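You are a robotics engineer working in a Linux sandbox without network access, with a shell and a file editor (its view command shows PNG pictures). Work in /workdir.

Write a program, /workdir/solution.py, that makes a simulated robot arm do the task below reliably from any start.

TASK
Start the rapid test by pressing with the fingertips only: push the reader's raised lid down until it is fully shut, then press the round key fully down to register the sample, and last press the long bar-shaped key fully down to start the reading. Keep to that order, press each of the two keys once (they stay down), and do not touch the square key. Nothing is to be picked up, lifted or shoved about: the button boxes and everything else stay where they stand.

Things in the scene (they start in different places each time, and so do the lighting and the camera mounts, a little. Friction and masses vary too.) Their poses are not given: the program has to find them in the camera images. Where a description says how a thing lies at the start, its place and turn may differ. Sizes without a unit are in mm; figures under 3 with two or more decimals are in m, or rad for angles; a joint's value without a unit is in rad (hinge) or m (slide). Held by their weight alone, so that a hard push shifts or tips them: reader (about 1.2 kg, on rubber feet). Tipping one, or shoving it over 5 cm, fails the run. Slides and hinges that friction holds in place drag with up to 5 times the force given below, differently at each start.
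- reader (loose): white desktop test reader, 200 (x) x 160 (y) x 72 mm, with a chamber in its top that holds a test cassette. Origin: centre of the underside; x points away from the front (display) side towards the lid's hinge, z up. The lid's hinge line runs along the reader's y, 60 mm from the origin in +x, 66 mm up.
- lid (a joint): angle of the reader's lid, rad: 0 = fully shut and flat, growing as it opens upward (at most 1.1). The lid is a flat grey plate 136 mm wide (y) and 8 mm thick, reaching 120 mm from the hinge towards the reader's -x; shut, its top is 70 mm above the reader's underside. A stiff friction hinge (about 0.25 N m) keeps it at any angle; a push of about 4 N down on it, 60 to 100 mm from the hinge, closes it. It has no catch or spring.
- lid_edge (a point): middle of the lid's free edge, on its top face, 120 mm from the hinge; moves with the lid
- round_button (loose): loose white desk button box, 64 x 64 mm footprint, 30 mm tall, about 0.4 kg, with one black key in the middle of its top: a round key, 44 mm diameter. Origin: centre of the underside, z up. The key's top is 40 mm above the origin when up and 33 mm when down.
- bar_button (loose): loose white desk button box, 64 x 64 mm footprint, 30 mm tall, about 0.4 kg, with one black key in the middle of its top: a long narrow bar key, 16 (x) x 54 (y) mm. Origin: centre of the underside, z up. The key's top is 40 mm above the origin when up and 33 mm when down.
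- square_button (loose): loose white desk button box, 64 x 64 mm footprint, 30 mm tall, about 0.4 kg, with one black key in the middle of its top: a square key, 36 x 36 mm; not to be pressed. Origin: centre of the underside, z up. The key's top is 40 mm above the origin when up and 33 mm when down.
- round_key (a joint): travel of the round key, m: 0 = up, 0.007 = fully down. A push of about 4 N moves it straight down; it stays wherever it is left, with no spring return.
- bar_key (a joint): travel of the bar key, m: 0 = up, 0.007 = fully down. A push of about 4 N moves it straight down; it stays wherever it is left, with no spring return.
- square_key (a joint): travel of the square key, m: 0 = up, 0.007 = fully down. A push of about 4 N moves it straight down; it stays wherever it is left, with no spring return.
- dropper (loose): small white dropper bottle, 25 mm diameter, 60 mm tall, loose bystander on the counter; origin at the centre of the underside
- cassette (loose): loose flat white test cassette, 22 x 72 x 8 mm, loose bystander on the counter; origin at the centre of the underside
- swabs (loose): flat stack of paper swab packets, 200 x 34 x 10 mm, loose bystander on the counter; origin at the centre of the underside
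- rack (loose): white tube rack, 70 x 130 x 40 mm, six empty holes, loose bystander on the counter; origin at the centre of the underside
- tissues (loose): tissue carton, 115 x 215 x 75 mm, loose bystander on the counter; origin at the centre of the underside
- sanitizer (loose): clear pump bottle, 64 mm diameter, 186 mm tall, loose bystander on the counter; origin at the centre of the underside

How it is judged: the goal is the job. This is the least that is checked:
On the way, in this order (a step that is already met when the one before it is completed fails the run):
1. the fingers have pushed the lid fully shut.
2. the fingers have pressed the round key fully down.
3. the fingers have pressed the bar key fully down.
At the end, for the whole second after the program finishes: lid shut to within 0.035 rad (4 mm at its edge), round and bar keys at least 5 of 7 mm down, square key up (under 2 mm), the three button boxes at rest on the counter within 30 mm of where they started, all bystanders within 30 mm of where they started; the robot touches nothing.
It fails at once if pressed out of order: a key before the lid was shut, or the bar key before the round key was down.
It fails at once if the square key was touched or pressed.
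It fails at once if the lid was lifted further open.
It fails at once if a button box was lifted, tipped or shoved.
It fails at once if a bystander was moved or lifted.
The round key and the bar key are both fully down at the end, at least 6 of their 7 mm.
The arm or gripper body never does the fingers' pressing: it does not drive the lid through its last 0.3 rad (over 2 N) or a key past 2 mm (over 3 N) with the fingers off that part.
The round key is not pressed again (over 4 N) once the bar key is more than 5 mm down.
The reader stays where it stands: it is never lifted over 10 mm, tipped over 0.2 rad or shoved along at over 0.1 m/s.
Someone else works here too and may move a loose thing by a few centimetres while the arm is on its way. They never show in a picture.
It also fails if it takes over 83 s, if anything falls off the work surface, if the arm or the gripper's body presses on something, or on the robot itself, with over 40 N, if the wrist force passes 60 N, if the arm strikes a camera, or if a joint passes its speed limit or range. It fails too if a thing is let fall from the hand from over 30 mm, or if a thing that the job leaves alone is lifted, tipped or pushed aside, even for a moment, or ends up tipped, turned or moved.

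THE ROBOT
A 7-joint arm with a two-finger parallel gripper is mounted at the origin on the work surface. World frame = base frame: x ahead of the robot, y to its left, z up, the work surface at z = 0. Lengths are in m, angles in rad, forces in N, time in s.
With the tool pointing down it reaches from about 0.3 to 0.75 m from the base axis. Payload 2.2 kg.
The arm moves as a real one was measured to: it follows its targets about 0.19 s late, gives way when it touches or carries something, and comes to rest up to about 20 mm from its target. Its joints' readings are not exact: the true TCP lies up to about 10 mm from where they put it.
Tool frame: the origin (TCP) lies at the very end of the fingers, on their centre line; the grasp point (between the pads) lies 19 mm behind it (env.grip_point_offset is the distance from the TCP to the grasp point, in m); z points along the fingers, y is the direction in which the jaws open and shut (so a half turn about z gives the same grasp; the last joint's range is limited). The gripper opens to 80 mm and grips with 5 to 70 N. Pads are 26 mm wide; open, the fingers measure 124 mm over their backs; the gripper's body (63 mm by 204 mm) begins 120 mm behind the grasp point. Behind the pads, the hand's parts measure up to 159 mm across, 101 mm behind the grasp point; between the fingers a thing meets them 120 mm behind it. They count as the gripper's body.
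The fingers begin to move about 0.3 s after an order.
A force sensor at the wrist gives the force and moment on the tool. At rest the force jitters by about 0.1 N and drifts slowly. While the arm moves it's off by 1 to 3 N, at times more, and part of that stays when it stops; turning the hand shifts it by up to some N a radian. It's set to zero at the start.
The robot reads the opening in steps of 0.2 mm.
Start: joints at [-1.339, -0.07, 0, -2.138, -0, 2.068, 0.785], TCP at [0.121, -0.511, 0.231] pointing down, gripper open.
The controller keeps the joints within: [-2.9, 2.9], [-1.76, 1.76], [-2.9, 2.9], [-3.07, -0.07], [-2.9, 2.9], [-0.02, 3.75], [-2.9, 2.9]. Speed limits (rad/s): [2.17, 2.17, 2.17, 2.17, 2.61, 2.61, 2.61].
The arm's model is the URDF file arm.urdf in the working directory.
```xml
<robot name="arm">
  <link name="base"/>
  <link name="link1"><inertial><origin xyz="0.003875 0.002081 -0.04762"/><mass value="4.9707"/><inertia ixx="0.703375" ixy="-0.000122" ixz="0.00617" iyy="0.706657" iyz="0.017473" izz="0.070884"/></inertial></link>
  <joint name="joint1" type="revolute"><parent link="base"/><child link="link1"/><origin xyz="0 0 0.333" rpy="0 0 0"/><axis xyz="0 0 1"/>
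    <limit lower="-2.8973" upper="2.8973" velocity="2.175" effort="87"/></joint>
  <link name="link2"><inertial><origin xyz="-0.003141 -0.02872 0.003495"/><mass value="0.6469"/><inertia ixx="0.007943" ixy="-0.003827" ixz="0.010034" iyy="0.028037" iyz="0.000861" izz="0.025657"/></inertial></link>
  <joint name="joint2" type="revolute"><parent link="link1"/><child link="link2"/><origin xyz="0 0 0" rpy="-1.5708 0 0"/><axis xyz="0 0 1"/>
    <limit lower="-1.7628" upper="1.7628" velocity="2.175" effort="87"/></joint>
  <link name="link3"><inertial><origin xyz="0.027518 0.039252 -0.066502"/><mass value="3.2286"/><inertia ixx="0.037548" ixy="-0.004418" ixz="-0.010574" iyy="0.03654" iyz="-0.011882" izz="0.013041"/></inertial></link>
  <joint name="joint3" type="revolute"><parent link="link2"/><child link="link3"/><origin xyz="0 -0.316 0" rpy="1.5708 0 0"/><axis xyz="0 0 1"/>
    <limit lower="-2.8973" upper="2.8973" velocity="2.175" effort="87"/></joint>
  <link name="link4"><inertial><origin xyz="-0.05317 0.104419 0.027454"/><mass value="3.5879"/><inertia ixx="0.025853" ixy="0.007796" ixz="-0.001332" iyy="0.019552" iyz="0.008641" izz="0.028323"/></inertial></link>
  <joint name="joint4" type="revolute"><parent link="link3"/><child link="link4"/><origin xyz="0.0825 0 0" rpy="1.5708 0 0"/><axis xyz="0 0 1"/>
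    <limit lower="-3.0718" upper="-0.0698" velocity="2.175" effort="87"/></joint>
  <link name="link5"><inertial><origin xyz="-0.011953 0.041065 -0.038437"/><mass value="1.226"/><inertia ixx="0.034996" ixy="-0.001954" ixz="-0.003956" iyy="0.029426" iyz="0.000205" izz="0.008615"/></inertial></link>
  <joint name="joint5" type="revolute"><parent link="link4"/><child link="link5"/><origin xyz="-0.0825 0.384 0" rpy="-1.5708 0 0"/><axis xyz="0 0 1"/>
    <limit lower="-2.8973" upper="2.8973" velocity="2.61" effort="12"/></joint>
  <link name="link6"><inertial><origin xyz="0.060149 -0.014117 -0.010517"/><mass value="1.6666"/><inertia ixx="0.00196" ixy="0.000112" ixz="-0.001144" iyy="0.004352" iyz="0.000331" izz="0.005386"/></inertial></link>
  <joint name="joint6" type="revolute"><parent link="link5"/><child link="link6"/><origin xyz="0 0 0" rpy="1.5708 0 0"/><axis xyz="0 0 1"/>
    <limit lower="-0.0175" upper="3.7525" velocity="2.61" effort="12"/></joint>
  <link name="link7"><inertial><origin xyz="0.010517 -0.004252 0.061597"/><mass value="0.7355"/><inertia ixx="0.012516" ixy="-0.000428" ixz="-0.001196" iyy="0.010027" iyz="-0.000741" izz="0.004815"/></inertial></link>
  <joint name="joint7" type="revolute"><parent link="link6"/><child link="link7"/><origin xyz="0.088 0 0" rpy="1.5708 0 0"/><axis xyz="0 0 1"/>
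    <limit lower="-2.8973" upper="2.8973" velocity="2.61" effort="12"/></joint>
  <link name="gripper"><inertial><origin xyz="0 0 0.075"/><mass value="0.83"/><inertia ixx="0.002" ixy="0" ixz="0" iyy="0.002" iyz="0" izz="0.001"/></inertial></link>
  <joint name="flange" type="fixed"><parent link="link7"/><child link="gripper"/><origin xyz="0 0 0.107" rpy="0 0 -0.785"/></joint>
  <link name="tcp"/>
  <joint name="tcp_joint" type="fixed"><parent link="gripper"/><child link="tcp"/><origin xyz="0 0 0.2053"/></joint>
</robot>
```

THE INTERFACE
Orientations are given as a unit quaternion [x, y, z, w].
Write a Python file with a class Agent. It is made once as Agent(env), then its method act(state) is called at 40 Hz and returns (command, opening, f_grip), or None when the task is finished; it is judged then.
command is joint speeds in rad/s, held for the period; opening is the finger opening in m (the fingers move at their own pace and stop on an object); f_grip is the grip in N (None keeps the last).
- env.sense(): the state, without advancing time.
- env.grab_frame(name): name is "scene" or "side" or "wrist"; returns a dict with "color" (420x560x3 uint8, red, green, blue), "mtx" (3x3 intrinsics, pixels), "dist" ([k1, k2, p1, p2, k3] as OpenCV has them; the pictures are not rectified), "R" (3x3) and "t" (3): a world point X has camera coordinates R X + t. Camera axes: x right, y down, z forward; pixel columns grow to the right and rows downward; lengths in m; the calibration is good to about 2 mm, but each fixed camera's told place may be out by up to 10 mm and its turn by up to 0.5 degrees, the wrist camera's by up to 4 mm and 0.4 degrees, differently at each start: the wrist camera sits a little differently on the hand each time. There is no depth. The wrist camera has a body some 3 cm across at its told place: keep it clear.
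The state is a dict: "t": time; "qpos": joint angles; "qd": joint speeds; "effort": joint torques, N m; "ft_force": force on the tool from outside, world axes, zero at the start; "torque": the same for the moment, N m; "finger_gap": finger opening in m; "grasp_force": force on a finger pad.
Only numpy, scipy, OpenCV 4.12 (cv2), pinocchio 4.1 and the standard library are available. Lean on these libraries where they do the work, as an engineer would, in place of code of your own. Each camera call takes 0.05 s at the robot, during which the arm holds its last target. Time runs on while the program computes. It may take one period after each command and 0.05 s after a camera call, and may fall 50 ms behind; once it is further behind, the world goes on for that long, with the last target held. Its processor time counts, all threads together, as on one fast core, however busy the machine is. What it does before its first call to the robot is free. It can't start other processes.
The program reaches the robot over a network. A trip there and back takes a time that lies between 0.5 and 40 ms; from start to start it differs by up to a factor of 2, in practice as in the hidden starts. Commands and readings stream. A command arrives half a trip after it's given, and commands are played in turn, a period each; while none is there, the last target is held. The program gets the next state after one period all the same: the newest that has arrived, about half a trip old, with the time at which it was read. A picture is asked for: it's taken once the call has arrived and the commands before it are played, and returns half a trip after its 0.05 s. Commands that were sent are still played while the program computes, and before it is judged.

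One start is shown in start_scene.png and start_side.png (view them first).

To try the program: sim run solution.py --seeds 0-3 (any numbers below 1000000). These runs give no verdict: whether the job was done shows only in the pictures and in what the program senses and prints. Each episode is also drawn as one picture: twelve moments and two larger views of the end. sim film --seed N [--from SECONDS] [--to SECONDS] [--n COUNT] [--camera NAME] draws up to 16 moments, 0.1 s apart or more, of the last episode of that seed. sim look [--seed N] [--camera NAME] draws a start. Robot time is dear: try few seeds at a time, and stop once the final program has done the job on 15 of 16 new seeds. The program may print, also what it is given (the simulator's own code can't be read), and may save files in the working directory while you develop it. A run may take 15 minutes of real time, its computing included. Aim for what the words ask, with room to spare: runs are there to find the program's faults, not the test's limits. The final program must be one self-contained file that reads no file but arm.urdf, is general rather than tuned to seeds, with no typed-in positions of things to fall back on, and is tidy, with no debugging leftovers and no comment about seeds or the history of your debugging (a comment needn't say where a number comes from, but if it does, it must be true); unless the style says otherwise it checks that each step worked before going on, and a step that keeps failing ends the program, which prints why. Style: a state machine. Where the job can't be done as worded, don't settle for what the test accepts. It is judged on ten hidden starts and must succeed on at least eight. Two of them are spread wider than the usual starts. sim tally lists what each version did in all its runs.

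```bash
cd /workdir; ls -la; sim --help; nproc
```

View /workdir/start_scene.png

View /workdir/start_side.png

```text
total 600
drwxr-xr-x  3 agent agent   4096 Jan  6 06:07 .
drwxr-xr-x 23 root  root    4096 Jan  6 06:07 ..
-rw-r--r--  1 agent agent   3568 Jan  1  1970 arm.urdf
drwxr-xr-x  2 agent agent   4096 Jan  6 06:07 pics
-rw-r--r--  1 agent agent 300162 Jan  1  1970 start_scene.png
-rw-r--r--  1 agent agent 291168 Jan  1  1970 start_side.png
usage: sim [-h] {run,look,film,tally} ...

positional arguments:
  {run,look,film,tally}

options:
  -h, --help            show this help message and exit
4
```

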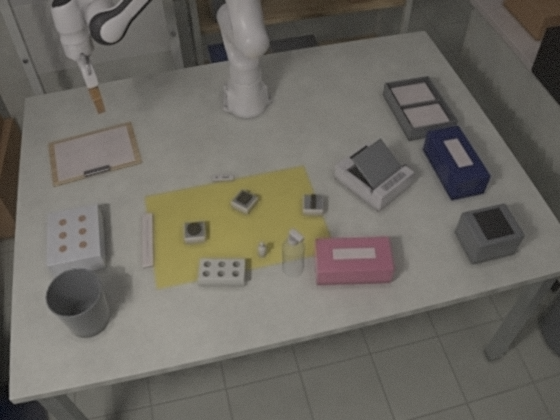

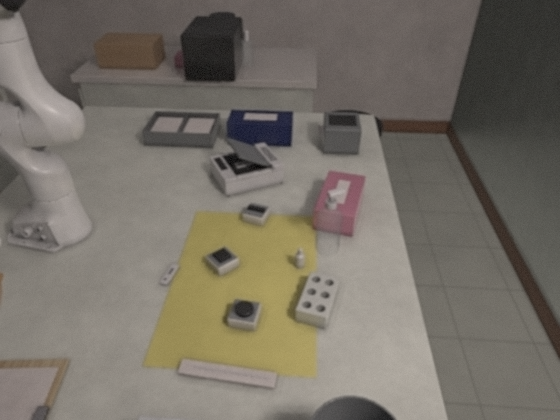

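```bash
cd /workdir; for c in run look film tally; do sim $c --help; done; ls pics; for s in 1 2 3 4 5 6; do sim look --seed $s; done; ls pics; python3 -c "import cv2,scipy,pinocchio;print(cv2.__version__,scipy.__version__)"; python3 -c "import matplotlib"
```

```text
usage: sim run [-h] [--seeds SEEDS] [--film] program

positional arguments:
  program

options:
  -h, --help     show this help message and exit
  --seeds SEEDS
  --film
usage: sim look [-h] [--seed SEED] [--camera CAMERA]

options:
  -h, --help       show this help message and exit
  --seed SEED
  --camera CAMERA
usage: sim film [-h] [--seed SEED] [--from START] [--to STOP] [--n N]
                [--camera CAMERA]

options:
  -h, --help       show this help message and exit
  --seed SEED
  --from START
  --to STOP
  --n N
  --camera CAMERA
usage: sim tally [-h] [program]

positional arguments:
  program

options:
  -h, --help  show this help message and exit
picture: /workdir/pics/look_1.png
picture: /workdir/pics/look_2.png
picture: /workdir/pics/look_3.png
picture: /workdir/pics/look_4.png
picture: /workdir/pics/look_5.png
picture: /workdir/pics/look_6.png
look_1.png
look_2.png
look_3.png
look_4.png
look_5.png
look_6.png
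4.12.0 1.16.1
Traceback (most recent call last):
  File "<string>", line 1, in <module>
    import matplotlib
ModuleNotFoundError: No module named 'matplotlib'
```

```bash
cd /workdir; python3 -c "
import cv2,numpy as np
ims=[cv2.imread(f'pics/look_{i}.png') for i in range(1,7)]
print(ims[0].shape)
cv2.imwrite('pics/m.png',np.vstack([np.hstack(ims[i:i+2]) for i in (0,2,4)]))"
```

View /workdir/pics/m.png

```text
(420, 560, 3)
```

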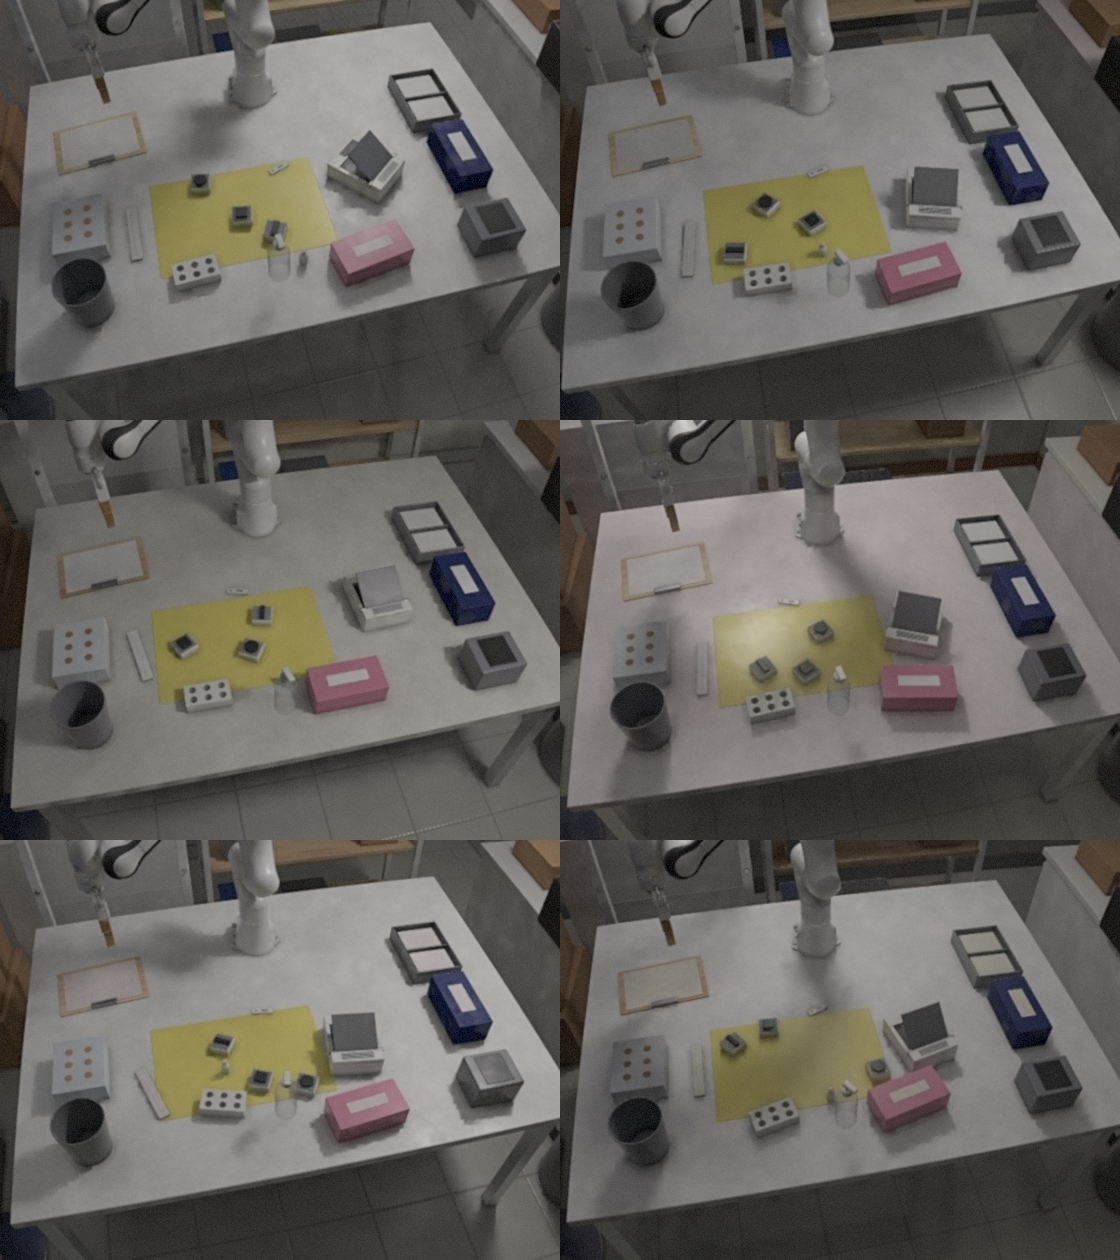

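```bash
cd /workdir; mkdir -p data; cat > probe0.py <<'E'
import numpy as np, pinocchio as pin, cv2, pickle
np.set_printoptions(precision=4,suppress=True)
class Agent:
    def __init__(s,env):
        s.env=env; s.m=pin.buildModelFromUrdf('arm.urdf'); s.d=s.m.createData(); s.n=0
    def act(s,st):
        s.n+=1
        if s.n==1:
            print(st, [a for a in dir(s.env) if a[0]!='_'])
            pin.framesForwardKinematics(s.m,s.d,np.array(st['qpos'])[:7]); T=s.d.oMf[s.m.getFrameId('tcp')].homogeneous
            print(T)
            for c in ('scene','side','wrist'):
                f=s.env.grab_frame(c); print(c,{k:v for k,v in f.items() if k!='color'})
                C=np.eye(4);C[:3,:3]=f['R'].T;C[:3,3]=-f['R'].T@f['t'];print(C)
                if c=='wrist': print(np.linalg.inv(T)@C)
                cv2.imwrite(f'data/p0_{c}.png',f['color'][...,::-1])
        if s.n==60:
            print(st)
            cv2.imwrite(f'data/p0_wrist2.png',s.env.grab_frame('wrist')['color'][...,::-1]); return None
        return np.zeros(7),0.0,20
E
time sim run probe0.py --seeds 1; python3 -c "
import cv2,numpy as np
cv2.imwrite('pics/m.png',np.hstack([cv2.imread('data/p0_wrist.png'),cv2.imread('data/p0_wrist2.png')]))"
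```

View /workdir/pics/m.png

```text
seed 1: ran (2.99 s)
  peaks (forces smoothed over 0.04 s; joint_speed as a share of its limit): {'wrist_N': 0.06, 'joint_speed': 0.0}
  printed:
    {'t': 0.0, 'qpos': array([-1.339 , -0.0668,  0.    , -2.1393,  0.    ,  2.0677,  0.785 ]), 'qd': array([-0.0009,  0.0006,  0.0009,  0.0015,  0.0008, -0.0003,  0.    ]), 'effort': array([ -0.0081, -28.433 ,  -0.0626,  23.1679,   0.5759,   2.5325,
             0.0783]), 'ft_force': array([0., 0., 0.]), 'torque': array([ 0.0044, -0.0101,  0.003 ]), 'grasp_force': 0.0, 'finger_gap': 0.080522} ['Unreachable', 'grab_frame', 'grip_point_offset', 'sense']
    [[ 0.2297 -0.9733 -0.0011  0.1204]
     [-0.9732 -0.2297  0.0047 -0.5101]
     [-0.0048 -0.     -1.      0.2287]
     [ 0.      0.      0.      1.    ]]
    scene {'mtx': array([[564.8677,   0.    , 276.759 ],
           [  0.    , 564.8677, 207.9762],
           [  0.    ,   0.    ,   1.    ]]), 'dist': array([-0.1395,  0.    ,  0.    ,  0.    ,  0.    ]), 'R': array([[ 0.2273,  0.9738, -0.0096],
           [ 0.7745, -0.1867, -0.6043],
           [-0.5903,  0.1299, -0.7967]]), 't': array([-0.0945, -0.4315,  2.1073])}
    [[ 0.2273  0.7745 -0.5903  1.5996]
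     [ 0.9738 -0.1867  0.1299 -0.2623]
     [-0.0096 -0.6043 -0.7967  1.4171]
     [ 0.      0.      0.      1.    ]]
    side {'mtx': array([[452.4996,   0.    , 271.9934],
           [  0.    , 452.4996, 214.6495],
           [  0.    ,   0.    ,   1.    ]]), 'dist': array([0.0093, 0.    , 0.    , 0.    , 0.    ]), 'R': array([[ 0.9973,  0.073 , -0.0078],
           [ 0.0371, -0.5933, -0.8041],
           [-0.0633,  0.8016, -0.5944]]), 't': array([-0.5819,  0.0525,  1.2934])}
    [[ 0.9973  0.0371 -0.0633  0.6602]
     [ 0.073  -0.5933  0.8016 -0.9632]
     [-0.0078 -0.8041 -0.5944  0.8066]
     [ 0.      0.      0.      1.    ]]
    wrist {'mtx': array([[318.0928,   0.    , 279.8493],
           [  0.    , 318.0928, 210.3864],
           [  0.    ,   0.    ,   1.    ]]), 'dist': array([0.0215, 0.    , 0.    , 0.    , 0.    ]), 'R': array([[-0.9733, -0.2297,  0.0003],
           [-0.2214,  0.9381,  0.2665],
           [-0.0615,  0.2593, -0.9638]]), 't': array([-0.011 ,  0.4703,  0.558 ])}
    [[-0.9733 -0.2214 -0.0615  0.1278]
     [-0.2297  0.9381  0.2593 -0.5884]
     [ 0.0003  0.2665 -0.9638  0.4125]
     [ 0.      0.      0.      1.    ]]
    [[-0.     -0.9651 -0.2619  0.0771]
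     [ 1.     -0.0001  0.0003  0.0108]
     [-0.0003 -0.2619  0.9651 -0.1841]
     [ 0.      0.      0.      1.    ]]
    {'t': 1.6333, 'qpos': array([-1.339 , -0.0668,  0.    , -2.1393,  0.    ,  2.0677,  0.785 ]), 'qd': array([-0.0001,  0.0004,  0.0003, -0.0001, -0.0003,  0.0005, -0.0001]), 'effort': array([ -0.004 , -28.4593,  -0.0776,  23.1594,   0.5685,   2.5263,
             0.0653]), 'ft_force': array([-0.0339,  0.2714,  0.0643]), 'torque': array([ 0.0015,  0.0095, -0.0053]), 'grasp_force': 0.0, 'finger_gap': 0.0004890000000000001}
seed 1 drawn, picture: /workdir/pics/film_1_1.png
1 run

real	0m9.287s
user	0m0.058s
sys	0m0.011s
```

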